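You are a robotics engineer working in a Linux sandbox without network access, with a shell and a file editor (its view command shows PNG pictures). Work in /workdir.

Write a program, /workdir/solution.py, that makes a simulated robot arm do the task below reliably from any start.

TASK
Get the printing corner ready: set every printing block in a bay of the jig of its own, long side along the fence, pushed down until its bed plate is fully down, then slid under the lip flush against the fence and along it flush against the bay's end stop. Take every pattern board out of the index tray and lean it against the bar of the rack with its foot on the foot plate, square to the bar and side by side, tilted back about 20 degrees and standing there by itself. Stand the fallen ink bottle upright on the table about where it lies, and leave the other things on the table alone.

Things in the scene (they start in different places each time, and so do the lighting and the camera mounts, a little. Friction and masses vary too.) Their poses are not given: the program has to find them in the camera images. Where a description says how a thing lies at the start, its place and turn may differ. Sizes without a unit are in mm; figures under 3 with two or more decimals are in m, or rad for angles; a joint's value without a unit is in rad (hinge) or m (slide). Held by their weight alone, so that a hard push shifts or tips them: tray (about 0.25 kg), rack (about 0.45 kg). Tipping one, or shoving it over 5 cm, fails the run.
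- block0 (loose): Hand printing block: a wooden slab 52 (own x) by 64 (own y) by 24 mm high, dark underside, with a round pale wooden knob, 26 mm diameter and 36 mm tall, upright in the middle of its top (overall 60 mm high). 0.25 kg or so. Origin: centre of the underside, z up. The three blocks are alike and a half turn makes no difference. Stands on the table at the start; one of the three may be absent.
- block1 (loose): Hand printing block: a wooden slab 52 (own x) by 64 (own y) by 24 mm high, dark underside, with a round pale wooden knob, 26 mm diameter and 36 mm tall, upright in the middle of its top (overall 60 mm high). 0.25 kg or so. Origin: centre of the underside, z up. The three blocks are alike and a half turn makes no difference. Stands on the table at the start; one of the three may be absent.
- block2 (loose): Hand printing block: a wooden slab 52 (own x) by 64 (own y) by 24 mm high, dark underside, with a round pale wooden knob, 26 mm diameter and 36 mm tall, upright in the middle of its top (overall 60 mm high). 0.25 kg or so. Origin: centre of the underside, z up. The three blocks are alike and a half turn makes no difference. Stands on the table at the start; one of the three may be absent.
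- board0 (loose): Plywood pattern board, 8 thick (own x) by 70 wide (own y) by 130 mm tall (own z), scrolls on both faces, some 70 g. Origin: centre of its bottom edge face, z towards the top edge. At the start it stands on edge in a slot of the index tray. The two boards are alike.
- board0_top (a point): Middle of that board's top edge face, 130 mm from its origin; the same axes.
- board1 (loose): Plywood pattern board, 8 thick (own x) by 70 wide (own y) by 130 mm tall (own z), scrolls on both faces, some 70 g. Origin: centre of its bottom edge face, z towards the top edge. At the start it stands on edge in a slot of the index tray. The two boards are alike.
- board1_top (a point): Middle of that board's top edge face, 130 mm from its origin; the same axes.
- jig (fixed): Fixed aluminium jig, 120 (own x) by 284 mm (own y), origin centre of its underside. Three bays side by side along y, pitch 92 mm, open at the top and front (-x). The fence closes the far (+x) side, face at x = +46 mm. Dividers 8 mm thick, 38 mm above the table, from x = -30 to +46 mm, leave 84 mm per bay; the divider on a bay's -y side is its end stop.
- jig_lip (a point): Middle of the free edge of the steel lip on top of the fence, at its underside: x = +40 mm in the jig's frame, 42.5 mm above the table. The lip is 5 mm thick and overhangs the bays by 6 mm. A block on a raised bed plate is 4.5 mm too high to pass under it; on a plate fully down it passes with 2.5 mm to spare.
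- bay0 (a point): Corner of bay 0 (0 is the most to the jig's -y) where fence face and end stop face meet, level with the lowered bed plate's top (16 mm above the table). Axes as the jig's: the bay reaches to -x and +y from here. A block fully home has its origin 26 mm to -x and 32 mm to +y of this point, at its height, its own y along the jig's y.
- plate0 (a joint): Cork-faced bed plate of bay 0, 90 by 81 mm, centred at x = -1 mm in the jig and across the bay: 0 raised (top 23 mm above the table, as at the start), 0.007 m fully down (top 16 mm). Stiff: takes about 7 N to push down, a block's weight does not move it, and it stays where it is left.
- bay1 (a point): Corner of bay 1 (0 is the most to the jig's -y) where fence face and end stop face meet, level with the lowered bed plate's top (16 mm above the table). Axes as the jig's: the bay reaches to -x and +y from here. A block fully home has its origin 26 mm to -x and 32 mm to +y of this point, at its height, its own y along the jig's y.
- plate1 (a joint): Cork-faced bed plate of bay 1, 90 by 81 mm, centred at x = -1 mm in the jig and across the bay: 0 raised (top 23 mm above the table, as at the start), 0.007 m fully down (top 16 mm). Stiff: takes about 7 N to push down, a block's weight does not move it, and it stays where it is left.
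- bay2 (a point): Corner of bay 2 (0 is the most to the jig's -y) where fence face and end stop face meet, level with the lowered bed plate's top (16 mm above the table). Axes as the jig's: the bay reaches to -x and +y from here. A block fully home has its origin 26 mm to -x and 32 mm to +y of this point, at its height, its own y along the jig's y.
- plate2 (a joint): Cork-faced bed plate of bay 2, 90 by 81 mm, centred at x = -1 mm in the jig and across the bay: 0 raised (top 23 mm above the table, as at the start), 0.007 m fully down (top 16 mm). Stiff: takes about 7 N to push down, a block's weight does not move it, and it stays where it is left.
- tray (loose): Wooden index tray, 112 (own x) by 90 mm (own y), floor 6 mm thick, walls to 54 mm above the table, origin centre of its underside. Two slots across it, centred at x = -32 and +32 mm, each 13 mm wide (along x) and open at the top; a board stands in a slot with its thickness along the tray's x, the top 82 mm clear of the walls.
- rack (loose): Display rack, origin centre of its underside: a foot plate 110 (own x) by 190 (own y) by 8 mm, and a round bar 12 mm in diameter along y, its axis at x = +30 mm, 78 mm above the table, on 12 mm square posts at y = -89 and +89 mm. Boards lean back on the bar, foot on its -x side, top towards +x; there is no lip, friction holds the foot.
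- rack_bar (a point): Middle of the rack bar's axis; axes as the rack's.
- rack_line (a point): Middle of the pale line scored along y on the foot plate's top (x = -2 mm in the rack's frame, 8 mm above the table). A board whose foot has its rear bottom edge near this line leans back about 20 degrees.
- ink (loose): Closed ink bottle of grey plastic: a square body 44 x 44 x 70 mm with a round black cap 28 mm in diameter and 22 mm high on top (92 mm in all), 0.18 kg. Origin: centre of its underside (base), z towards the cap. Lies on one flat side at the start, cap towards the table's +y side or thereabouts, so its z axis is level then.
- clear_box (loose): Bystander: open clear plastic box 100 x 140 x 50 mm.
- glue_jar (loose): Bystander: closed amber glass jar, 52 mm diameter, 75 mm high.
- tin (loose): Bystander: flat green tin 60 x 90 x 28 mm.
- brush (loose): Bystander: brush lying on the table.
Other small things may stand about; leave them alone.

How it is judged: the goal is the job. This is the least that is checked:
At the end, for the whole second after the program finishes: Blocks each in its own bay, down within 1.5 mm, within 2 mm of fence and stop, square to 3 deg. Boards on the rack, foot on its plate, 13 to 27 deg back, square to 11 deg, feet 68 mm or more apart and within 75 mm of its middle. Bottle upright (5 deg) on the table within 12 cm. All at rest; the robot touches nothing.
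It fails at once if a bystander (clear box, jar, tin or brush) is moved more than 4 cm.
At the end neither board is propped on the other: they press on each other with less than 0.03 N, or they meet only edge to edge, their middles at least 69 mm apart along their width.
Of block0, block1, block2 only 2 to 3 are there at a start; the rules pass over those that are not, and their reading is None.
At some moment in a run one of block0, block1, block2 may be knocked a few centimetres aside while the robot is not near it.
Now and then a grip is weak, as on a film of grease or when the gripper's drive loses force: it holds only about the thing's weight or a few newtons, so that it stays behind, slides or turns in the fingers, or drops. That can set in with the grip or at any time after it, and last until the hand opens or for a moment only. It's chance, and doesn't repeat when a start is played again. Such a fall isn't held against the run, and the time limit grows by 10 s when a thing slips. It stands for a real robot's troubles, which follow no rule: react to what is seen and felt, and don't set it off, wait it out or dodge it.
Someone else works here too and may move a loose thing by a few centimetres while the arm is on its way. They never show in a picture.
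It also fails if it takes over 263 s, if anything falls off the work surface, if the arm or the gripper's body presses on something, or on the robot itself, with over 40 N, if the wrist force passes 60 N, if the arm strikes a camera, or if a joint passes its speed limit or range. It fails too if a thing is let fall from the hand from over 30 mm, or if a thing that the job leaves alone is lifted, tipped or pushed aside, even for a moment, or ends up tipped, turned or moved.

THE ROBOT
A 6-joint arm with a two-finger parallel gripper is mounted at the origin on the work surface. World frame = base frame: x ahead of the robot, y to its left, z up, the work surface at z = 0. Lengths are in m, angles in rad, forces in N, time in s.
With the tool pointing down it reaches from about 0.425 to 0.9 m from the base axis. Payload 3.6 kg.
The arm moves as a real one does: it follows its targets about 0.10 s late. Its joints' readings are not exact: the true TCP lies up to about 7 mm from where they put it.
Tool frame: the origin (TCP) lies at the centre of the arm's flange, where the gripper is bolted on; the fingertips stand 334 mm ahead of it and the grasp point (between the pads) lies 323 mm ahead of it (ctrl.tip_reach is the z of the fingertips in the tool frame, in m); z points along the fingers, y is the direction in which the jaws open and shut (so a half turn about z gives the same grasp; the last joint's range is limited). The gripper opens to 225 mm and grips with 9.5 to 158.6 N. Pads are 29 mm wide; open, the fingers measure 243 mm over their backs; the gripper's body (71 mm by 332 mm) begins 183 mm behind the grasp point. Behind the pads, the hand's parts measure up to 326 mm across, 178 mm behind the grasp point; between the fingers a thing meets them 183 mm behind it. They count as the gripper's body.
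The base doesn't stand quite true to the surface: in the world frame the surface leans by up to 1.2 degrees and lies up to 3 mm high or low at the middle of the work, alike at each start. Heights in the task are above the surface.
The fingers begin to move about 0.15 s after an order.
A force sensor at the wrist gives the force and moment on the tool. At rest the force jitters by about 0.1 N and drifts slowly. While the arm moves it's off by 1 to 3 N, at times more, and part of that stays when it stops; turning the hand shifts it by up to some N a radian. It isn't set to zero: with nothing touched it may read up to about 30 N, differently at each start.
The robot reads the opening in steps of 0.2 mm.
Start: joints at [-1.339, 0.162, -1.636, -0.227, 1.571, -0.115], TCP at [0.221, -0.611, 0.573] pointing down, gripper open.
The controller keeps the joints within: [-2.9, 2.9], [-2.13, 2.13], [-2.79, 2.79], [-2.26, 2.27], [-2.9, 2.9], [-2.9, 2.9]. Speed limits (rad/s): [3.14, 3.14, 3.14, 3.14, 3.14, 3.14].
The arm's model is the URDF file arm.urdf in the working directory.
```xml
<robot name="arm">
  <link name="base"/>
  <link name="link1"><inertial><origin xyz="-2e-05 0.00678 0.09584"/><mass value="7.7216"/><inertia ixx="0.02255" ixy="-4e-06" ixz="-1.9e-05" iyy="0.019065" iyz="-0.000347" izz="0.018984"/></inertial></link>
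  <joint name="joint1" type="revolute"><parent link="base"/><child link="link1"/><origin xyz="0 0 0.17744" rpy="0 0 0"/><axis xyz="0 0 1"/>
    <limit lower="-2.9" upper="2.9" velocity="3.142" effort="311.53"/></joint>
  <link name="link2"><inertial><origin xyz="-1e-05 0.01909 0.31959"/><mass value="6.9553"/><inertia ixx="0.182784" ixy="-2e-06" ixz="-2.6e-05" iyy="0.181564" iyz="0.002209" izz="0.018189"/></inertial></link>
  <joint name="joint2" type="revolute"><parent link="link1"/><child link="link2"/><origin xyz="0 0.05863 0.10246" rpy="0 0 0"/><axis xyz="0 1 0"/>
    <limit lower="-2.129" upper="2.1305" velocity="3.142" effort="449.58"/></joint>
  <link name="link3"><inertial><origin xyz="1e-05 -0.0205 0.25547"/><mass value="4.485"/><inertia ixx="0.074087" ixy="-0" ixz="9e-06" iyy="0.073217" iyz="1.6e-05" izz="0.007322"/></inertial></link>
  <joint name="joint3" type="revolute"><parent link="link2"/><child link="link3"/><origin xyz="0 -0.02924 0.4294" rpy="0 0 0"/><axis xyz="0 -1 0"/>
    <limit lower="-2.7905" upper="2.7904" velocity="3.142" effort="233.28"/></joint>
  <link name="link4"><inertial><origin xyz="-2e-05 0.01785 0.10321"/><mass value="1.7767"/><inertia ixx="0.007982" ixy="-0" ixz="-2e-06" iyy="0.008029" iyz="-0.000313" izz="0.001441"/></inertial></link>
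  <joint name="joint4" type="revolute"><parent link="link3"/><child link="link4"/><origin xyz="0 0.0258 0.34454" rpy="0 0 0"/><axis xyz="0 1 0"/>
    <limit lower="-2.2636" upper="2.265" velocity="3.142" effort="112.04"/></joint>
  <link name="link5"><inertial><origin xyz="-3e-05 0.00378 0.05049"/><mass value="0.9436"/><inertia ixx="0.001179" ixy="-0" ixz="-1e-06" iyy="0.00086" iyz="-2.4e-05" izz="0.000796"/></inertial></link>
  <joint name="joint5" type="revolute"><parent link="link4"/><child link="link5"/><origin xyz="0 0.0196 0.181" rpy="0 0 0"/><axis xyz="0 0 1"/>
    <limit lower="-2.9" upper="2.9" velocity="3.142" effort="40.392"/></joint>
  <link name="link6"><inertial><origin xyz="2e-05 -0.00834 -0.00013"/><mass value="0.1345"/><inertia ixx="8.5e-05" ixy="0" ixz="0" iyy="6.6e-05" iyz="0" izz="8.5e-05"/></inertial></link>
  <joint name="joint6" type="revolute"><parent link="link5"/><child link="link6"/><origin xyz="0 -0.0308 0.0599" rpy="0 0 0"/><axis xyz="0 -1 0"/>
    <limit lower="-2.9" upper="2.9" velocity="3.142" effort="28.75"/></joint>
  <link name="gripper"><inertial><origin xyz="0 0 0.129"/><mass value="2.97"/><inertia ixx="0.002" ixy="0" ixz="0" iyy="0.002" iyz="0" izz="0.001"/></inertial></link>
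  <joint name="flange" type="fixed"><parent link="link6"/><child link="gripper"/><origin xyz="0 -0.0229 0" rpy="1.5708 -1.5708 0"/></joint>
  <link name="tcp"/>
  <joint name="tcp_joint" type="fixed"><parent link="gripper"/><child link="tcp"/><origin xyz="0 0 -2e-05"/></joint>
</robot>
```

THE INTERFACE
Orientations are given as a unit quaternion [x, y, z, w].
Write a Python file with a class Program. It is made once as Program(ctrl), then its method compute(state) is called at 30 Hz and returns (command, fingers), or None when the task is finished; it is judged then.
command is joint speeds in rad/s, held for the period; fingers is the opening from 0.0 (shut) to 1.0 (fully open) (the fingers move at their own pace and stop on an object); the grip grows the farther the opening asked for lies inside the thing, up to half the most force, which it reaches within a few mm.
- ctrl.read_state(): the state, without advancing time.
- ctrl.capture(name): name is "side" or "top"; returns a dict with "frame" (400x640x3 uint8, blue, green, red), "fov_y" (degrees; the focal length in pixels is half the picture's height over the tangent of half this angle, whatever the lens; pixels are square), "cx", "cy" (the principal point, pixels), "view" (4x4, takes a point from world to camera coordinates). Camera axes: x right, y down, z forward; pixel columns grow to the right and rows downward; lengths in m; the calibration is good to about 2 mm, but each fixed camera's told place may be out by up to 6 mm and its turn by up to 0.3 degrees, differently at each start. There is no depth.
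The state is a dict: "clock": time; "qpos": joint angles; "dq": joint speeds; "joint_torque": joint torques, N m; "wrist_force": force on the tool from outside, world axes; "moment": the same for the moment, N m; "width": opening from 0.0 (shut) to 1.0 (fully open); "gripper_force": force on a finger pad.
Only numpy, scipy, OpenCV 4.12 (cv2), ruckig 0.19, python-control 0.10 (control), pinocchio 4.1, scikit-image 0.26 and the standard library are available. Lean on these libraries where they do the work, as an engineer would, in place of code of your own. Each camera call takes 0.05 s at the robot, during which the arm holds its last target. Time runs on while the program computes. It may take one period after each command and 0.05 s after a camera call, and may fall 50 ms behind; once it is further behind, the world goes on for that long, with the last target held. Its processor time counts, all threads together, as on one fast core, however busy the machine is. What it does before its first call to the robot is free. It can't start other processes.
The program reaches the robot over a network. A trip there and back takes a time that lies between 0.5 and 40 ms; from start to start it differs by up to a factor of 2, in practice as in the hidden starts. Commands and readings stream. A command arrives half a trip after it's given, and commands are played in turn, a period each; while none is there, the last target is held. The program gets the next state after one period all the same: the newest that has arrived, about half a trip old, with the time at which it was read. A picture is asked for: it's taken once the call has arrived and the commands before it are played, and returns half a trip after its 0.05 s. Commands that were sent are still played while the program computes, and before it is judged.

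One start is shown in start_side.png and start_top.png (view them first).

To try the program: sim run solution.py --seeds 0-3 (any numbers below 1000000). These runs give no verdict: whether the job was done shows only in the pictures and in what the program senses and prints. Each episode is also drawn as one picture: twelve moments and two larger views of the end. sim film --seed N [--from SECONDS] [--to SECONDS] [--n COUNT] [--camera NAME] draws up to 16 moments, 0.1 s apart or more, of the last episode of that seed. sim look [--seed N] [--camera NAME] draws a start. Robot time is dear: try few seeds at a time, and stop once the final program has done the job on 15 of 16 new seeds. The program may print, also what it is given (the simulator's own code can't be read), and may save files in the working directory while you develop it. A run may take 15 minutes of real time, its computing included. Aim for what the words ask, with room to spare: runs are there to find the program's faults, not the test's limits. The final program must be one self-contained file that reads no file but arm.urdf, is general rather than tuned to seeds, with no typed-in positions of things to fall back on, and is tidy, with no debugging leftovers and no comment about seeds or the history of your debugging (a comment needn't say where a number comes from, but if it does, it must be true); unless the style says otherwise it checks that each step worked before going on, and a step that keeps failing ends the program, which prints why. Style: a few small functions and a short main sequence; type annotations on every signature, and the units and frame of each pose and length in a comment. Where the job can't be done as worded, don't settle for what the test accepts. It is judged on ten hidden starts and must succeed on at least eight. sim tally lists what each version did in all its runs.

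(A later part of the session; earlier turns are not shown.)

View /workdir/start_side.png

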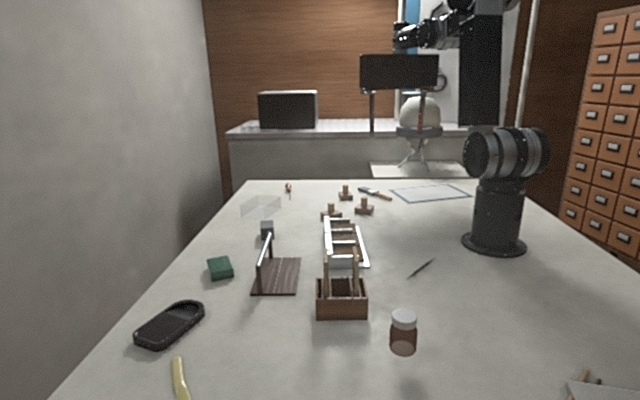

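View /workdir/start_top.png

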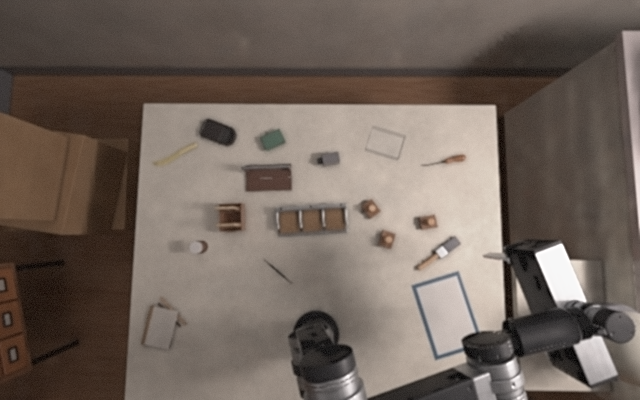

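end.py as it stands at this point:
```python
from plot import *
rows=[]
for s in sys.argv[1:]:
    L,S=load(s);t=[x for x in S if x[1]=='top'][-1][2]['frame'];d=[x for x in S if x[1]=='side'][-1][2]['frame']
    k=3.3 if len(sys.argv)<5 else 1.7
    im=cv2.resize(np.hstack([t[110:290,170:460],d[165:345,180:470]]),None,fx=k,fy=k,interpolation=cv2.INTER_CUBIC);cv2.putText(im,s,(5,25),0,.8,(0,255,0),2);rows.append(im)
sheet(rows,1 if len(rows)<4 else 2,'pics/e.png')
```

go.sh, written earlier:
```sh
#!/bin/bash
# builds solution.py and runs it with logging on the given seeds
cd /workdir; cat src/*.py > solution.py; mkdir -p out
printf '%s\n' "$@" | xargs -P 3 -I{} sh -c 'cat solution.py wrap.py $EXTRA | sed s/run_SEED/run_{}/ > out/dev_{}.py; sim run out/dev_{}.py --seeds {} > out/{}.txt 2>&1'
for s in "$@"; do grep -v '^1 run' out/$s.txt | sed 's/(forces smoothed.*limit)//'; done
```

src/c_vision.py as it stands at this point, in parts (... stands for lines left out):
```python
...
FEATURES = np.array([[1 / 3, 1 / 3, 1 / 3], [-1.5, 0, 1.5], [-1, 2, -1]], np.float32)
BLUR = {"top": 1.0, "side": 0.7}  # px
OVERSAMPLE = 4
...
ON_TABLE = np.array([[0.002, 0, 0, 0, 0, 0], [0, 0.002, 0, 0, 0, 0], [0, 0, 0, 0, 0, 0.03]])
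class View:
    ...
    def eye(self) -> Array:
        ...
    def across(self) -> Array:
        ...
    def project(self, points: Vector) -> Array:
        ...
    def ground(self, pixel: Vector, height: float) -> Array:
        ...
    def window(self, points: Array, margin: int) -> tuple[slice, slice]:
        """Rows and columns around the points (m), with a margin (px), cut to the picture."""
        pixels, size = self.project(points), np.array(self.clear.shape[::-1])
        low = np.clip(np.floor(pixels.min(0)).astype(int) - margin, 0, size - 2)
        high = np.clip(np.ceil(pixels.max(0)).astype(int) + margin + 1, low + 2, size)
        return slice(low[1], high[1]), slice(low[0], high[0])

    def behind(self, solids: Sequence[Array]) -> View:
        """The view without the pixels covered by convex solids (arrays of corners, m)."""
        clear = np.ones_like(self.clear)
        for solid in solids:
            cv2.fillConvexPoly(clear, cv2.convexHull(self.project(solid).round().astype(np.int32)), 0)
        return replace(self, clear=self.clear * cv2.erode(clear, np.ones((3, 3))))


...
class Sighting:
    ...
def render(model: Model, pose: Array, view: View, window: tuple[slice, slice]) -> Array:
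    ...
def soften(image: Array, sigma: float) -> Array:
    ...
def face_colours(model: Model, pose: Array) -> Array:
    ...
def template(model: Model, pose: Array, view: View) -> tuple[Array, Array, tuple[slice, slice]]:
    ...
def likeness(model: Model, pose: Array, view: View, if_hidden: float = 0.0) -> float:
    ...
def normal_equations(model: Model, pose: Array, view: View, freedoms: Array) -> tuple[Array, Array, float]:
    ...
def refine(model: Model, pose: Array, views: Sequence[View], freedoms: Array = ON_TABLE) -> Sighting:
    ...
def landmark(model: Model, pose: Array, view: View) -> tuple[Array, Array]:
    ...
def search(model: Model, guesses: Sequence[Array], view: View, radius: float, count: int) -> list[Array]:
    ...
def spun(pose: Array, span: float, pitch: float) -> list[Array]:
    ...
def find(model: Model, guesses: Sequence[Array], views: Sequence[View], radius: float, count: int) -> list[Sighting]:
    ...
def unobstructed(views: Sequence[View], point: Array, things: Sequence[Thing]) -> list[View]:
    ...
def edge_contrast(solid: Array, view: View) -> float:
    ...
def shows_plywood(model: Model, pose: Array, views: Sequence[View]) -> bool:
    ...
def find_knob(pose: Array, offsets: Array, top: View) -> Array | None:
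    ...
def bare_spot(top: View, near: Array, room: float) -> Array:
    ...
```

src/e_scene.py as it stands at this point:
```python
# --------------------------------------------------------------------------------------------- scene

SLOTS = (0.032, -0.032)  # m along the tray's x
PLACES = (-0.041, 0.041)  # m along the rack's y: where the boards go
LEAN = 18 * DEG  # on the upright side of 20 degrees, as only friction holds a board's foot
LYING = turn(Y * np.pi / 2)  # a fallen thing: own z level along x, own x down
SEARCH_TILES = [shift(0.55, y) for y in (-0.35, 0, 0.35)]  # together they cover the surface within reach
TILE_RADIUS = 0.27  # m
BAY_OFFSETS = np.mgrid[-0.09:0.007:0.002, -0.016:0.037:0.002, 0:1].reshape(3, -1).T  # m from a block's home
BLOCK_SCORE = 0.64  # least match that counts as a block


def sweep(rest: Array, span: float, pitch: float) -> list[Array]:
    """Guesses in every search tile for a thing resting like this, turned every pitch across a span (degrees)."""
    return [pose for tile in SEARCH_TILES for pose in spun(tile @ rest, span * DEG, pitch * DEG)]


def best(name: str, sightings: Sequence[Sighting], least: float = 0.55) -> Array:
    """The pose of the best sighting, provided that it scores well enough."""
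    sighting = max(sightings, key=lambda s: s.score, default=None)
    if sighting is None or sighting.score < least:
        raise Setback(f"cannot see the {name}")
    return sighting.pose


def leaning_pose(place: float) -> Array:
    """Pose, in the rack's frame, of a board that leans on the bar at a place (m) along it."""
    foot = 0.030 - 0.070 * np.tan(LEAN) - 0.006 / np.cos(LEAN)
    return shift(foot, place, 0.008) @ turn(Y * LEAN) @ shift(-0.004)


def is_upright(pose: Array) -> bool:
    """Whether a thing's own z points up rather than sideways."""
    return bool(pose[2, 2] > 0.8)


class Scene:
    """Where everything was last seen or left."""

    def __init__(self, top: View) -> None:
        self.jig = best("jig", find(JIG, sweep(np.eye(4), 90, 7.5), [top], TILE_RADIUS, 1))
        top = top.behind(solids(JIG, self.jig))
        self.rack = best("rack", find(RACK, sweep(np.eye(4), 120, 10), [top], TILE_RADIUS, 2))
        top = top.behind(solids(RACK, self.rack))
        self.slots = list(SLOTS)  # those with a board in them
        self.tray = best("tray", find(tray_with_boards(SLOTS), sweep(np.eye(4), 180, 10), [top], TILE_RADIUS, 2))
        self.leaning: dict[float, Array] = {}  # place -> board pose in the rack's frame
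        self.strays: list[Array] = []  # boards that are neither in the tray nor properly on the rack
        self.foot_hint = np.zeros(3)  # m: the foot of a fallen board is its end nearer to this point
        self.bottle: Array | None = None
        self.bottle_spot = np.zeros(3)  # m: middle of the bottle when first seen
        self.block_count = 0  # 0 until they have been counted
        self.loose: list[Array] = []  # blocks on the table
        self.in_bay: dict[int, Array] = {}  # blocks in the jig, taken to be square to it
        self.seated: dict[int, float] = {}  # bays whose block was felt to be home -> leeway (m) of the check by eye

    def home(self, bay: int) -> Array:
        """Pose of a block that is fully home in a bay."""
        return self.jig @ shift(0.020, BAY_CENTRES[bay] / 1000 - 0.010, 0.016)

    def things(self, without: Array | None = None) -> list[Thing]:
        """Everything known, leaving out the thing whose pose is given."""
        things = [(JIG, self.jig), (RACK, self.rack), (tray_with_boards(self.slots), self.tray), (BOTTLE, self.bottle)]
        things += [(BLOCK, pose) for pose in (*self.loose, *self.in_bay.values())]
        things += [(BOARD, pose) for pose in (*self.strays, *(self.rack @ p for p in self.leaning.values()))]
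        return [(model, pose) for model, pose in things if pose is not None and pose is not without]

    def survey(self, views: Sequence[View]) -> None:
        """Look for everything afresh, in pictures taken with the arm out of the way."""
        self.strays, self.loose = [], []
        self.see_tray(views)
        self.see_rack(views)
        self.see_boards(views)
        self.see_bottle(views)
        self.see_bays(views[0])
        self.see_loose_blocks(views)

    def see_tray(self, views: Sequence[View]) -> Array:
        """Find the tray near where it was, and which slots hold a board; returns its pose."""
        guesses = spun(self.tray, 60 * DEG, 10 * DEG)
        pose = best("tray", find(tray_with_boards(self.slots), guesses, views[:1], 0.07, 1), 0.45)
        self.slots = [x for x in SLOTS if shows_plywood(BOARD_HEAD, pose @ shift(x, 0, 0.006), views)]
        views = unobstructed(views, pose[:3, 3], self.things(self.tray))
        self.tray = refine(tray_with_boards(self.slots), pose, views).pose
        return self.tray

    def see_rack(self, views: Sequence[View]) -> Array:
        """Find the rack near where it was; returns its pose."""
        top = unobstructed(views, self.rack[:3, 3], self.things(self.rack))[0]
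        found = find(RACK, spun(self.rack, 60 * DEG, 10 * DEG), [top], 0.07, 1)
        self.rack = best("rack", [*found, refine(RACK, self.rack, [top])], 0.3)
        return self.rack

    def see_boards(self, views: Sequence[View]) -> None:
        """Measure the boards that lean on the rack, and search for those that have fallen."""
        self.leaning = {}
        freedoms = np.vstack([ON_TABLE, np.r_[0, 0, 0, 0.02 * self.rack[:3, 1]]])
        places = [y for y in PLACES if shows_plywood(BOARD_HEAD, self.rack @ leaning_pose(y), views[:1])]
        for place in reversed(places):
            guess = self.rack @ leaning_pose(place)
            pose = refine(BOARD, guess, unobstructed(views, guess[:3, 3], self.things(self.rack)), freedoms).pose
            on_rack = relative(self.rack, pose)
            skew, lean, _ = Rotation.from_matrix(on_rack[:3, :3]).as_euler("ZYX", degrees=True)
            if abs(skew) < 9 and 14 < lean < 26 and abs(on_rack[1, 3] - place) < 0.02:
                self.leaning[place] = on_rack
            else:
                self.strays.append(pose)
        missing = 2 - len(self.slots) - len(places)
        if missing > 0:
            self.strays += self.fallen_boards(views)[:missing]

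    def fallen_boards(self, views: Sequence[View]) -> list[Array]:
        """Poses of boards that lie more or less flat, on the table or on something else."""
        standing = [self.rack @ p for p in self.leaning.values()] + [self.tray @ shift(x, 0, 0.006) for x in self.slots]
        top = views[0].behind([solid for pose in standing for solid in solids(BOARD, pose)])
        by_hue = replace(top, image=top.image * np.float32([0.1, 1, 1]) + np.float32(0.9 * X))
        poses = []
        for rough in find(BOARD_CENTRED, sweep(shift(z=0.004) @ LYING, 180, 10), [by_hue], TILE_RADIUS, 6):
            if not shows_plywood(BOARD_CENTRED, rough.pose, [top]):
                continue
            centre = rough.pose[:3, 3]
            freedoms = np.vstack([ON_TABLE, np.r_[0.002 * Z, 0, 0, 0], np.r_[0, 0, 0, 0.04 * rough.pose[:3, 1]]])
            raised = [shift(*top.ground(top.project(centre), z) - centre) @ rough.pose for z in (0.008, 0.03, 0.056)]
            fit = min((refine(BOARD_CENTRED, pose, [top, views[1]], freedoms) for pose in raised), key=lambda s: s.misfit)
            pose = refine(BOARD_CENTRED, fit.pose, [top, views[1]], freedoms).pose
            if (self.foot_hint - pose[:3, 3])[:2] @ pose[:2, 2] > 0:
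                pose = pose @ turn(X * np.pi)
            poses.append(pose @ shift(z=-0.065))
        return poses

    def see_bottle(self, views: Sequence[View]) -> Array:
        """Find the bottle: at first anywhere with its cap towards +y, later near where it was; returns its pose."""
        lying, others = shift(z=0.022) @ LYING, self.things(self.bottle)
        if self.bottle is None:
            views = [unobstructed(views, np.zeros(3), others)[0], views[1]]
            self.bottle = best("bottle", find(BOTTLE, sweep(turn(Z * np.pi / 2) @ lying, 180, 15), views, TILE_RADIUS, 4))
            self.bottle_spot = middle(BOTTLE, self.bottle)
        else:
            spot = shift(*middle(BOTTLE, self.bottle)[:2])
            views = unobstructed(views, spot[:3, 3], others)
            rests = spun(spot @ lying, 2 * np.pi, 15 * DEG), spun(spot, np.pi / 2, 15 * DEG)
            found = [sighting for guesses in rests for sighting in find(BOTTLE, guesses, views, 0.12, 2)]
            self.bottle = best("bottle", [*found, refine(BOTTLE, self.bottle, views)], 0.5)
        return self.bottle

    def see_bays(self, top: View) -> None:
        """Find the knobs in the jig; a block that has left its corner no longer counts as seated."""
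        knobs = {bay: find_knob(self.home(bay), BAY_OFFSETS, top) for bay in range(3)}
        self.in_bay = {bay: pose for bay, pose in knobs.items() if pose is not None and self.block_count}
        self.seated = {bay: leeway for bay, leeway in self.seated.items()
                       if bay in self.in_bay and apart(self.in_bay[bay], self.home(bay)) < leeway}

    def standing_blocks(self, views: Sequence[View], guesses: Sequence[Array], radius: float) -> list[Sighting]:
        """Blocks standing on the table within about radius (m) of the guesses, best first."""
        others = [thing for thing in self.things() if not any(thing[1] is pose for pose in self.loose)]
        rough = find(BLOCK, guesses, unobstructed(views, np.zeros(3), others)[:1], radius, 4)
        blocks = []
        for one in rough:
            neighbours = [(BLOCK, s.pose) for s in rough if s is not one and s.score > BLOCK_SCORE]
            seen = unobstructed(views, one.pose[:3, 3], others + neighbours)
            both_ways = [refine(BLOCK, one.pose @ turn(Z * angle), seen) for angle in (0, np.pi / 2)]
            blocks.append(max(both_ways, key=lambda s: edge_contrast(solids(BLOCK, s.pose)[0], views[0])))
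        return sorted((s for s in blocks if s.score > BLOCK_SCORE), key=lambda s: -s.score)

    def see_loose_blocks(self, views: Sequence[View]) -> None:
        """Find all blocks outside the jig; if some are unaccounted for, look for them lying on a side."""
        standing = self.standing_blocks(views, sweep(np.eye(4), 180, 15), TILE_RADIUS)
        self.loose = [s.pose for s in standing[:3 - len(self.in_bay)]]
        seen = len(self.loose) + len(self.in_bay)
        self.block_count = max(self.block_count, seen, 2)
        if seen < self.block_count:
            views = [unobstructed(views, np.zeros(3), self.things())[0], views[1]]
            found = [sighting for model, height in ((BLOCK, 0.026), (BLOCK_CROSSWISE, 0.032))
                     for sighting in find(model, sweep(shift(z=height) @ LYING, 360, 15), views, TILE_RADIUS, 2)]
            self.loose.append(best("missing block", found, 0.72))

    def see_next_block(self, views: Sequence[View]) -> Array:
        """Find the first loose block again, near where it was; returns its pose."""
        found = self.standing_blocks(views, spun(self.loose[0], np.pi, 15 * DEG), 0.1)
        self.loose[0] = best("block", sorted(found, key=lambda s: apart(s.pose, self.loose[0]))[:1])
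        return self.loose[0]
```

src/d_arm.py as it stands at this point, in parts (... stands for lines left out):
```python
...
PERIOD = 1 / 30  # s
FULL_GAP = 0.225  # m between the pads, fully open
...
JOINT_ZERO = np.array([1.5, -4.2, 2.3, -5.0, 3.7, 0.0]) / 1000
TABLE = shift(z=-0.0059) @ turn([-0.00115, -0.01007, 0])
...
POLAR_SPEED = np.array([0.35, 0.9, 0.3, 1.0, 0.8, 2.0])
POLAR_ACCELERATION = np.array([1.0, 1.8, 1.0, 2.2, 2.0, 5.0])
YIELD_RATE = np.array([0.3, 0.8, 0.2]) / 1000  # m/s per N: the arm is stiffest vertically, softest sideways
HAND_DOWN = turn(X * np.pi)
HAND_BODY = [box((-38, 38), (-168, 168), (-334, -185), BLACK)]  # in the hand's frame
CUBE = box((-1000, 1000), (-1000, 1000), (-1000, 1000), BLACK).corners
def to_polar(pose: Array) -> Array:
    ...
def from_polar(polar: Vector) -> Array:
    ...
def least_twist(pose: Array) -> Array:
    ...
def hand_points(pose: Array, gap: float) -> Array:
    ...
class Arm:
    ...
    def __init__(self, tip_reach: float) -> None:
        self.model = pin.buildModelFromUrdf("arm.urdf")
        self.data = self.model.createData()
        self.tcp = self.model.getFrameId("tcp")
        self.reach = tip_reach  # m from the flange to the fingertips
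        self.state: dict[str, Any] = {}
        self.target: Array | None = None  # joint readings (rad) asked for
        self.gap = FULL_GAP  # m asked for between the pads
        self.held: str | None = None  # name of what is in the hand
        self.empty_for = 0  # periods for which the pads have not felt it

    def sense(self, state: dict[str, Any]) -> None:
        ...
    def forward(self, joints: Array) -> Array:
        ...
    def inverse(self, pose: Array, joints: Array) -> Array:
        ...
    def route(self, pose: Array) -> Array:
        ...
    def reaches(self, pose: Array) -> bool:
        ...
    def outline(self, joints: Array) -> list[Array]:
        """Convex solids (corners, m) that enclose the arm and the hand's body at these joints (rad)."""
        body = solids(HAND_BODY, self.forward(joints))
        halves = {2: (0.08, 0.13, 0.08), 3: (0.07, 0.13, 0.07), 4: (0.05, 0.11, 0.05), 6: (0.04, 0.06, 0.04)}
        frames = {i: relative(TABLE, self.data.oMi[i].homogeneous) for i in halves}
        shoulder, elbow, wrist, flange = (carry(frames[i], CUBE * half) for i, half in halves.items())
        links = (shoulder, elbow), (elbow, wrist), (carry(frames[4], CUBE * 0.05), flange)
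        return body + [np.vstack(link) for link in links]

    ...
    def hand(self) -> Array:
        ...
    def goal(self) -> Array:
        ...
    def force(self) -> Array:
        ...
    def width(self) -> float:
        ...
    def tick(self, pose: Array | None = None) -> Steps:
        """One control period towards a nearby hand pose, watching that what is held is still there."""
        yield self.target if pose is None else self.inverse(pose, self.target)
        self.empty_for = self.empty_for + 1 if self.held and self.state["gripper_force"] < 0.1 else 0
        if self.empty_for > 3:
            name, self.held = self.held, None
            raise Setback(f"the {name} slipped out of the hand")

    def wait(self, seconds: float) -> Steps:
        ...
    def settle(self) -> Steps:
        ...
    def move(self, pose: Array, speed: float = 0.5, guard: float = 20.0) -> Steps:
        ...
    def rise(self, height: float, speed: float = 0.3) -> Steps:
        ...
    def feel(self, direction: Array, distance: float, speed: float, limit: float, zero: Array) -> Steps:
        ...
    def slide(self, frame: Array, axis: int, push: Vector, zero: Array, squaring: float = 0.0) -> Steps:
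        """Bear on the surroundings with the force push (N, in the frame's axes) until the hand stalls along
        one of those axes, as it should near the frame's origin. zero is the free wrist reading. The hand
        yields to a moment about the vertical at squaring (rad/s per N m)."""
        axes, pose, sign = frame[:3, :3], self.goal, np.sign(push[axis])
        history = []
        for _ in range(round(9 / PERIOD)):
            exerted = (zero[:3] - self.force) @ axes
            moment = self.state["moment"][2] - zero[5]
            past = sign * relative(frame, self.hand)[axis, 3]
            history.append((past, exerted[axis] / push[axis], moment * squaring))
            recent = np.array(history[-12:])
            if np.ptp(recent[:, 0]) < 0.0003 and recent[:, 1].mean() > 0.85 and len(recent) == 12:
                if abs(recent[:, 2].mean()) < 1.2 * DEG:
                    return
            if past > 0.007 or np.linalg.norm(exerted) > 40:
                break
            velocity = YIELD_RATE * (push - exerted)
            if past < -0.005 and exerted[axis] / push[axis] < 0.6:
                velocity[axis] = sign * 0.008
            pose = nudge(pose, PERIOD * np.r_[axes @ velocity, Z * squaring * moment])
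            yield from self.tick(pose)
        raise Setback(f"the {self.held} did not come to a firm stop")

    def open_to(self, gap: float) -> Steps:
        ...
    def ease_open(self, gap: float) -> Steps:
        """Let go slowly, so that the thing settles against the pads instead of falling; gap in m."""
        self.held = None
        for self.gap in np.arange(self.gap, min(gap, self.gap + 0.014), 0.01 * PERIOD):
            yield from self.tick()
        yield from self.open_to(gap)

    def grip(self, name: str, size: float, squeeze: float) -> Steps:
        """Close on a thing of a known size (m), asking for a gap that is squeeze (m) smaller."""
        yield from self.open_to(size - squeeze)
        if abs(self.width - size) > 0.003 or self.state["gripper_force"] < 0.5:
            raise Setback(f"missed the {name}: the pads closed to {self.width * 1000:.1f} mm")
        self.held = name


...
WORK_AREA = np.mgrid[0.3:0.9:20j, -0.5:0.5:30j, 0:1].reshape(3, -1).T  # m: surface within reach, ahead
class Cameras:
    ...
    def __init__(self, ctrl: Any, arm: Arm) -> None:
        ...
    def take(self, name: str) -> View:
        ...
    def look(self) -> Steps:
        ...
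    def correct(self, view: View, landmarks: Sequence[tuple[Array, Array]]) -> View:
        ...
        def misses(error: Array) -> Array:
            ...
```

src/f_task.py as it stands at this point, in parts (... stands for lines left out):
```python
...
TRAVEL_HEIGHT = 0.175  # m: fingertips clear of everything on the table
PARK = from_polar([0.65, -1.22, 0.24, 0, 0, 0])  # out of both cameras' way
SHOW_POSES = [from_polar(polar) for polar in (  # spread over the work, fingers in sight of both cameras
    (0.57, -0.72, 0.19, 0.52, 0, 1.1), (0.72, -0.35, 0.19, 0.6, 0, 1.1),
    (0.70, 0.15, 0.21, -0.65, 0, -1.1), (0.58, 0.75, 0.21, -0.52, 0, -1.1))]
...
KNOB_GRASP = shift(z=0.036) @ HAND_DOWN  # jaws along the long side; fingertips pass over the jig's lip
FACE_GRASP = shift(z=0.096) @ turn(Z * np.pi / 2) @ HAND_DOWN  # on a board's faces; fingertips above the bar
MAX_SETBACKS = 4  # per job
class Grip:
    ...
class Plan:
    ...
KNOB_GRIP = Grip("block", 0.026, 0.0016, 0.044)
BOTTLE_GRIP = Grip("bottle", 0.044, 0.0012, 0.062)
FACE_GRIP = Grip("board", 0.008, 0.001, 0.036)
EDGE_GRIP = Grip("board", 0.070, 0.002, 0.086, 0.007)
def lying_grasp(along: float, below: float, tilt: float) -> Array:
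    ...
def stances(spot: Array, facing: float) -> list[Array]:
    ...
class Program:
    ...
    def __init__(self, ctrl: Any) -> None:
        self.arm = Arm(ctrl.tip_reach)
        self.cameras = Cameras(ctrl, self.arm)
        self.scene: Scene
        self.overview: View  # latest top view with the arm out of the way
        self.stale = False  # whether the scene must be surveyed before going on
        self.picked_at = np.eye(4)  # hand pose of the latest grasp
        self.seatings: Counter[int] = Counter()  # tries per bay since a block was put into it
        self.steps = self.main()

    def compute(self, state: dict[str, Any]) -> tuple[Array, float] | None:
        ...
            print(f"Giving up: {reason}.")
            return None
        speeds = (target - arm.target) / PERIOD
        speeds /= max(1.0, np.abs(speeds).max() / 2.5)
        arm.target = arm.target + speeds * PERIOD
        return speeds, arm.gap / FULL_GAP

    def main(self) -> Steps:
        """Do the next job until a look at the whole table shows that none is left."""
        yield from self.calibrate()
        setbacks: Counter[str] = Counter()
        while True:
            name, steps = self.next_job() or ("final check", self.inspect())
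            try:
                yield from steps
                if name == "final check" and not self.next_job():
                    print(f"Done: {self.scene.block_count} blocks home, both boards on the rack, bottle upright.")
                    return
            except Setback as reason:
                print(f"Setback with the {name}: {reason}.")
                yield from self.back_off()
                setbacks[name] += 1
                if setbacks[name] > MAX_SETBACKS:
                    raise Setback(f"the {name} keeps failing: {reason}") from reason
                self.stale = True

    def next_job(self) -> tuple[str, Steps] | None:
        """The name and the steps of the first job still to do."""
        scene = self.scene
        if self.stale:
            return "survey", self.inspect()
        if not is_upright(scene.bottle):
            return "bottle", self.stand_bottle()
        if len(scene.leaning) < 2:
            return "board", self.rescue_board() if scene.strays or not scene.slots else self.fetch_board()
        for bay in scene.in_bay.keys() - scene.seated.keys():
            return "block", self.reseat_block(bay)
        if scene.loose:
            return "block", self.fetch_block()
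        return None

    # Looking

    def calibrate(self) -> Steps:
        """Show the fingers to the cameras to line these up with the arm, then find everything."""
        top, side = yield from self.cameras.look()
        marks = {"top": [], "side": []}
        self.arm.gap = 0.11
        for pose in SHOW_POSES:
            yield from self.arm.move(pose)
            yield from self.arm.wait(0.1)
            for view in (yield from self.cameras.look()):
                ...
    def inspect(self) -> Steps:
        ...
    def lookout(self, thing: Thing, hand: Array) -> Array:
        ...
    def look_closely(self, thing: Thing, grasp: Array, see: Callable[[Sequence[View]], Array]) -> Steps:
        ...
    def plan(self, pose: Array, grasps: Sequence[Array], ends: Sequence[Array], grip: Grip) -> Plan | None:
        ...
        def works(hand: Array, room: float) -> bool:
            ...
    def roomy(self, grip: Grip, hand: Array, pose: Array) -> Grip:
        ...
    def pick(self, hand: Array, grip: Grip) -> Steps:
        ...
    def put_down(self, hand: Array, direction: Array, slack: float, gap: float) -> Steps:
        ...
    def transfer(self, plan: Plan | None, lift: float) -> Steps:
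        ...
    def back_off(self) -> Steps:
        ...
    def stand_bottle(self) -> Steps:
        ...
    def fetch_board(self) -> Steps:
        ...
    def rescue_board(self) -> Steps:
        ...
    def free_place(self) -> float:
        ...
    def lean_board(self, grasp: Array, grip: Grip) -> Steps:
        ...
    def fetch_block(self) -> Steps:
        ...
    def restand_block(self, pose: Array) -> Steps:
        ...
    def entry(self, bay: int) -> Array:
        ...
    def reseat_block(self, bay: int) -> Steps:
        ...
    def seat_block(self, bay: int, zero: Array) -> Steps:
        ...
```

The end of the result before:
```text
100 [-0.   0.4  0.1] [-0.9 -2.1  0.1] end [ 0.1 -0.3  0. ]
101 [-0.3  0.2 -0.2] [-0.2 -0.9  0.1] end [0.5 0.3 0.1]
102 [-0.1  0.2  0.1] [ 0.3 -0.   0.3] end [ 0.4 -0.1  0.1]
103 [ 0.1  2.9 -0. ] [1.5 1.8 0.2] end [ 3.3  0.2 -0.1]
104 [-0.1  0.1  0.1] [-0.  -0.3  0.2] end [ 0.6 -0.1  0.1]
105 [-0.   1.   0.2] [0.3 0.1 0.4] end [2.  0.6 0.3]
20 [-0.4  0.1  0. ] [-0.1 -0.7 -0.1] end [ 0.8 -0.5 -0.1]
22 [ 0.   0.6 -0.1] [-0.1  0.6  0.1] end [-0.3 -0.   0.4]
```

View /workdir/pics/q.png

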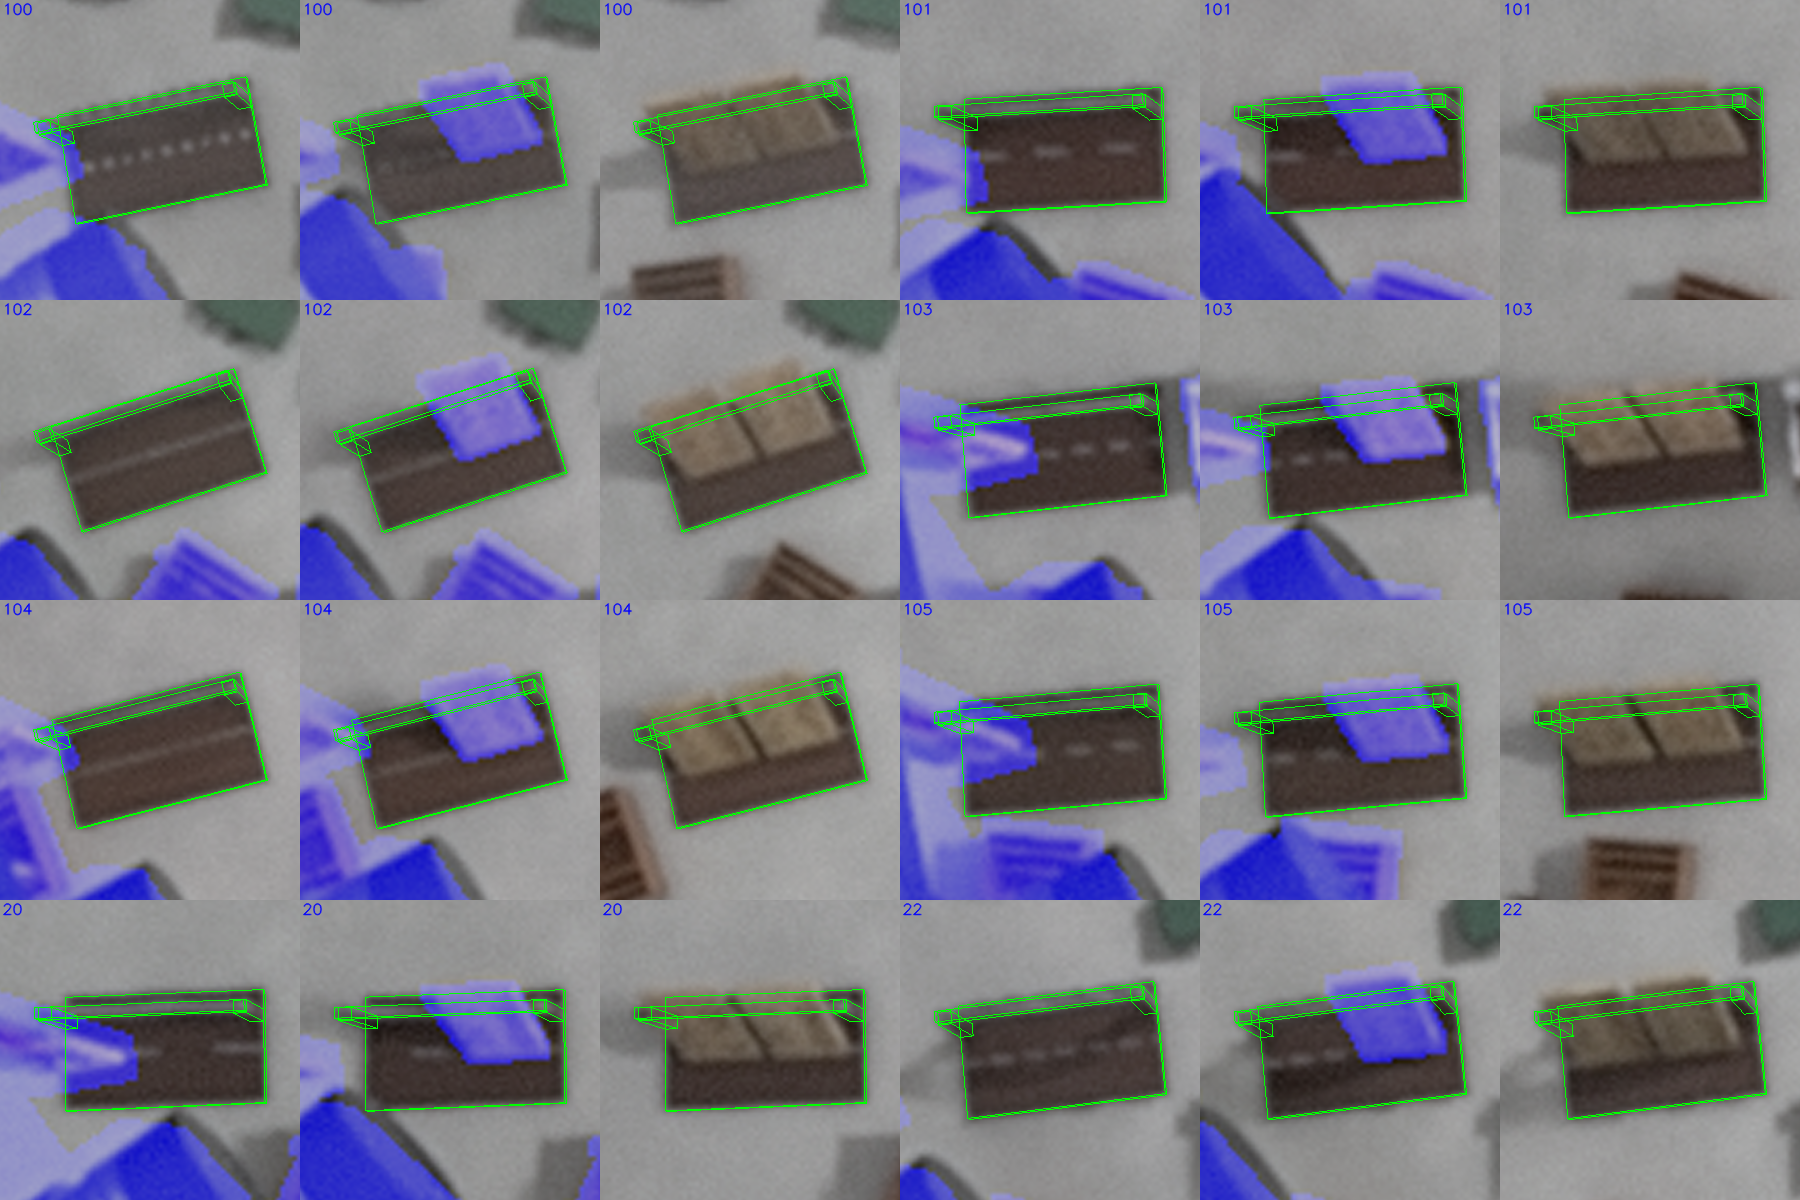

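```bash
cd /workdir; python - <<'E'
p='src/c_vision.py';s=open(p).read()
s=s.replace('''    def behind(''','''    def unshaded(self) -> View:
        """The view with every pixel equally bright, which leaves hue only and no shadows."""
        hue = 0.7 * self.image[..., 1:] / (self.image[..., :1] + 0.01)
        return replace(self, image=np.dstack([np.ones_like(self.clear), hue]))

    def behind(''')
open(p,'w').write(s)
p='src/e_scene.py';s=open(p).read()
s=s.replace('''            blocks.append(max(both_ways, key=lambda s: edge_contrast(solids(BLOCK, s.pose)[0], views[0])))
        return sorted((s for s in blocks if s.score > BLOCK_SCORE), key=lambda s: -s.score)''','''            block = max(both_ways, key=lambda s: edge_contrast(solids(BLOCK, s.pose)[0], views[0]))
            if block.score > BLOCK_SCORE:
                blocks.append(replace(block, pose=refine(BLOCK, block.pose, [seen[0].unshaded()]).pose))
        return sorted(blocks, key=lambda s: -s.score)''')
s=s.replace("freedoms = np.vstack([ON_TABLE, np.r_[0, 0, 0, 0.02 * self.rack","freedoms = np.vstack([ON_TABLE[:2], np.r_[0, 0, 0, 0.02 * self.rack")
s=s.replace('''            pose = refine(BOARD, guess, unobstructed(views, guess[:3, 3], self.things(self.rack)), freedoms).pose
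''','''            seen = unobstructed(views, guess[:3, 3], self.things(self.rack))
            pose = refine(BOARD, refine(BOARD, guess, seen, freedoms).pose, seen[:1]).pose
''')
open(p,'w').write(s)
p='src/d_arm.py';s=open(p).read()
s=s.replace("4: (0.05, 0.11, 0.05)","4: (0.055, 0.122, 0.055)")
s=s.replace('''                velocity[axis] = sign * 0.008
''','''                velocity[axis] = sign * 0.008
            if abs(exerted[2] - push[2]) > 9:  # ease off before going on
                velocity *= 0, 0, 1
''')
s=s.replace('''        self.empty_for = self.empty_for + 1 if''','''        if self.held and self.state["gripper_force"] < 0.7 * self.firm_force:
            self.gap = min(self.gap, max(self.width - 0.004, 0))
        self.empty_for = self.empty_for + 1 if''').replace("watching that what is held is still there.","watching the grip: if it weakens, squeeze harder.")
s=s.replace("        self.empty_for = 0  #","        self.firm_force = 0.0  # N on a pad just after it was gripped\n        self.empty_for = 0  #")
s=s.replace('''            raise Setback(f"missed the {name}: the pads closed to {self.width * 1000:.1f} mm")
        self.held = name''','''            raise Setback(f"no firm grip on the {name}, with the pads {self.width * 1000:.1f} mm apart")
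        self.held, self.firm_force = name, self.state["gripper_force"]''')
s=s.replace("np.arange(self.gap, min(gap, self.gap + 0.014), 0.01 * PERIOD):\n","np.arange(self.gap, min(gap, self.width + 0.013), 0.01 * PERIOD):\n            self.gap = opening\n").replace("for self.gap in","for opening in")
open(p,'w').write(s)
p='src/f_task.py';s=open(p).read()
a=s.index("    def main(");b=s.index("    # Looking")
s=s[:a]+'''    def main(self) -> Steps:
        """Do one job after another, until a look at the whole table shows that none is left."""
        yield from self.calibrate()
        setbacks: Counter[str] = Counter()
        while not self.finished:
            name, steps = self.next_job() or ("final check", self.final_check())
            try:
                yield from steps
            except Setback as reason:
                print(f"Setback with the {name}: {reason}.")
                yield from self.back_off()
                setbacks[name] += 1
                if setbacks[name] > MAX_SETBACKS:
                    raise Setback(f"too many setbacks with the {name}; last, {reason}") from reason
                self.stale = True
        print(f"Done: {self.scene.block_count} blocks home, both boards on the rack, bottle upright.")

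    def next_job(self) -> tuple[str, Steps] | None:
        """The name and the steps of the first job still to do."""
        scene = self.scene
        if self.stale:
            return "survey", self.inspect()
        if not is_upright(scene.bottle):  # first, while the tilted hand still has room over the rack
            return "bottle", self.stand_bottle()
        if len(scene.leaning) < 2:
            return "board", self.rescue_board() if scene.strays or not scene.slots else self.fetch_board()
        if unseated := scene.in_bay.keys() - scene.seated.keys():
            return "block", self.reseat_block(min(unseated))
        if scene.loose:
            return "block", self.fetch_block()
        return None

    def final_check(self) -> Steps:
        """Finish if a fresh survey leaves nothing to do."""
        yield from self.inspect()
        if job := self.next_job():
            raise Setback(f"a {job[0]} is not as it should be")
        self.finished = True

'''+s[b:]
s=s.replace("        self.stale = False  #","        self.finished = False\n        self.stale = False  #")
open(p,'w').write(s)
E
cat > x_board.py <<'E'

# test: topple the first board on the table / let it slide off the rack
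_cal = _P.calibrate
def _c(self):
    yield from _cal(self)
    arm, sc = self.arm, self.scene
    mode = int(self.f.name[-5])
    pose = sc.tray @ shift(sc.slots[0], 0, 0.006)
    arm.gap = .036
    yield from arm.move(shift(z=.1) @ least_twist(pose @ FACE_GRASP))
    yield from self.pick(least_twist(pose @ FACE_GRASP), FACE_GRIP); sc.slots.pop(0)
    yield from arm.move(shift(z=.145) @ arm.goal)
    if mode == 6:
        end = sc.rack @ shift(-.04, .041, .008) @ turn(Y * 38 * DEG) @ shift(-.004); sc.foot_hint = carry(sc.rack, -.15 * X)
    else:
        spot = bare_spot(self.overview, sc.rack[:3, 3], .09)
        end = shift(*spot) @ turn(Z * (heading(spot) + {7: .7, 8: 2.9, 9: -1.5}[mode])) @ shift(-.05) @ turn(Y * 8 * DEG) @ shift(-.004); sc.foot_hint = end[:3, 3]
    hand = least_twist(end @ FACE_GRASP)
    yield from arm.move(shift(z=.145) @ hand)
    yield from self.put_down(hand, -Z, .008, .036)
    yield from arm.move(arm.goal @ shift(z=-.06)); yield from arm.rise(.18)
    yield from self.inspect(); print(sc.strays)
    sc.bottle = sc.bottle; self.finished = True
    for _ in range(4):
        try:
            yield from self.rescue_board()
        except Setback as e:
            print('SETBACK', e); yield from self.back_off()
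        yield from self.inspect(); print(sc.strays)
        if not sc.strays: break
_P.calibrate = _c
E
EXTRA=x_board.py ./go.sh 106 107 108; python end.py 106 107 108
```

View /workdir/pics/e.png

```text
seed 106: ran (16.67 s, 1.88 s of it while the program computed)
  peaks : {'wrist_N': 5.05, 'joint_speed': 0.69}
  printed:
    [15.4] Giving up: the hand cannot reach [0.612 0.365 0.231].
seed 106 drawn, picture: /workdir/pics/film_54_106.png
seed 107: ran (19.77 s, 2.28 s of it while the program computed)
  peaks : {'wrist_N': 55.28, 'joint_speed': 0.69}
  printed:
    [18.5] Giving up: bumped into something at [0.436 0.415 0.124].
seed 107 drawn, picture: /workdir/pics/film_55_107.png
seed 108: stopped at 48.17 s: the force at the wrist passed 60 N (48.17 s, 4.32 s of it while the program computed)
  peaks : {'wrist_N': 61.45, 'joint_speed': 0.69}; upsets: ['block0 was moved 27 mm at 1.3 s']
  printed:
    [22.0] landed [ 0.3  0.1 -0.4]
    [26.4] survey: bottle up False | slots [-0.032] strays 1 lean [] | loose 3 bays {}
    [26.4] [array([[ 0.006 ,  0.6192, -0.7852,  0.4679],
           [ 0.0053, -0.7852, -0.6192,  0.5605],
           [-1.    , -0.0005, -0.008 ,  0.0006],
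           [ 0.    ,  0.    ,  0.    ,  1.    ]])]
seed 108 drawn, picture: /workdir/pics/film_53_108.png
```

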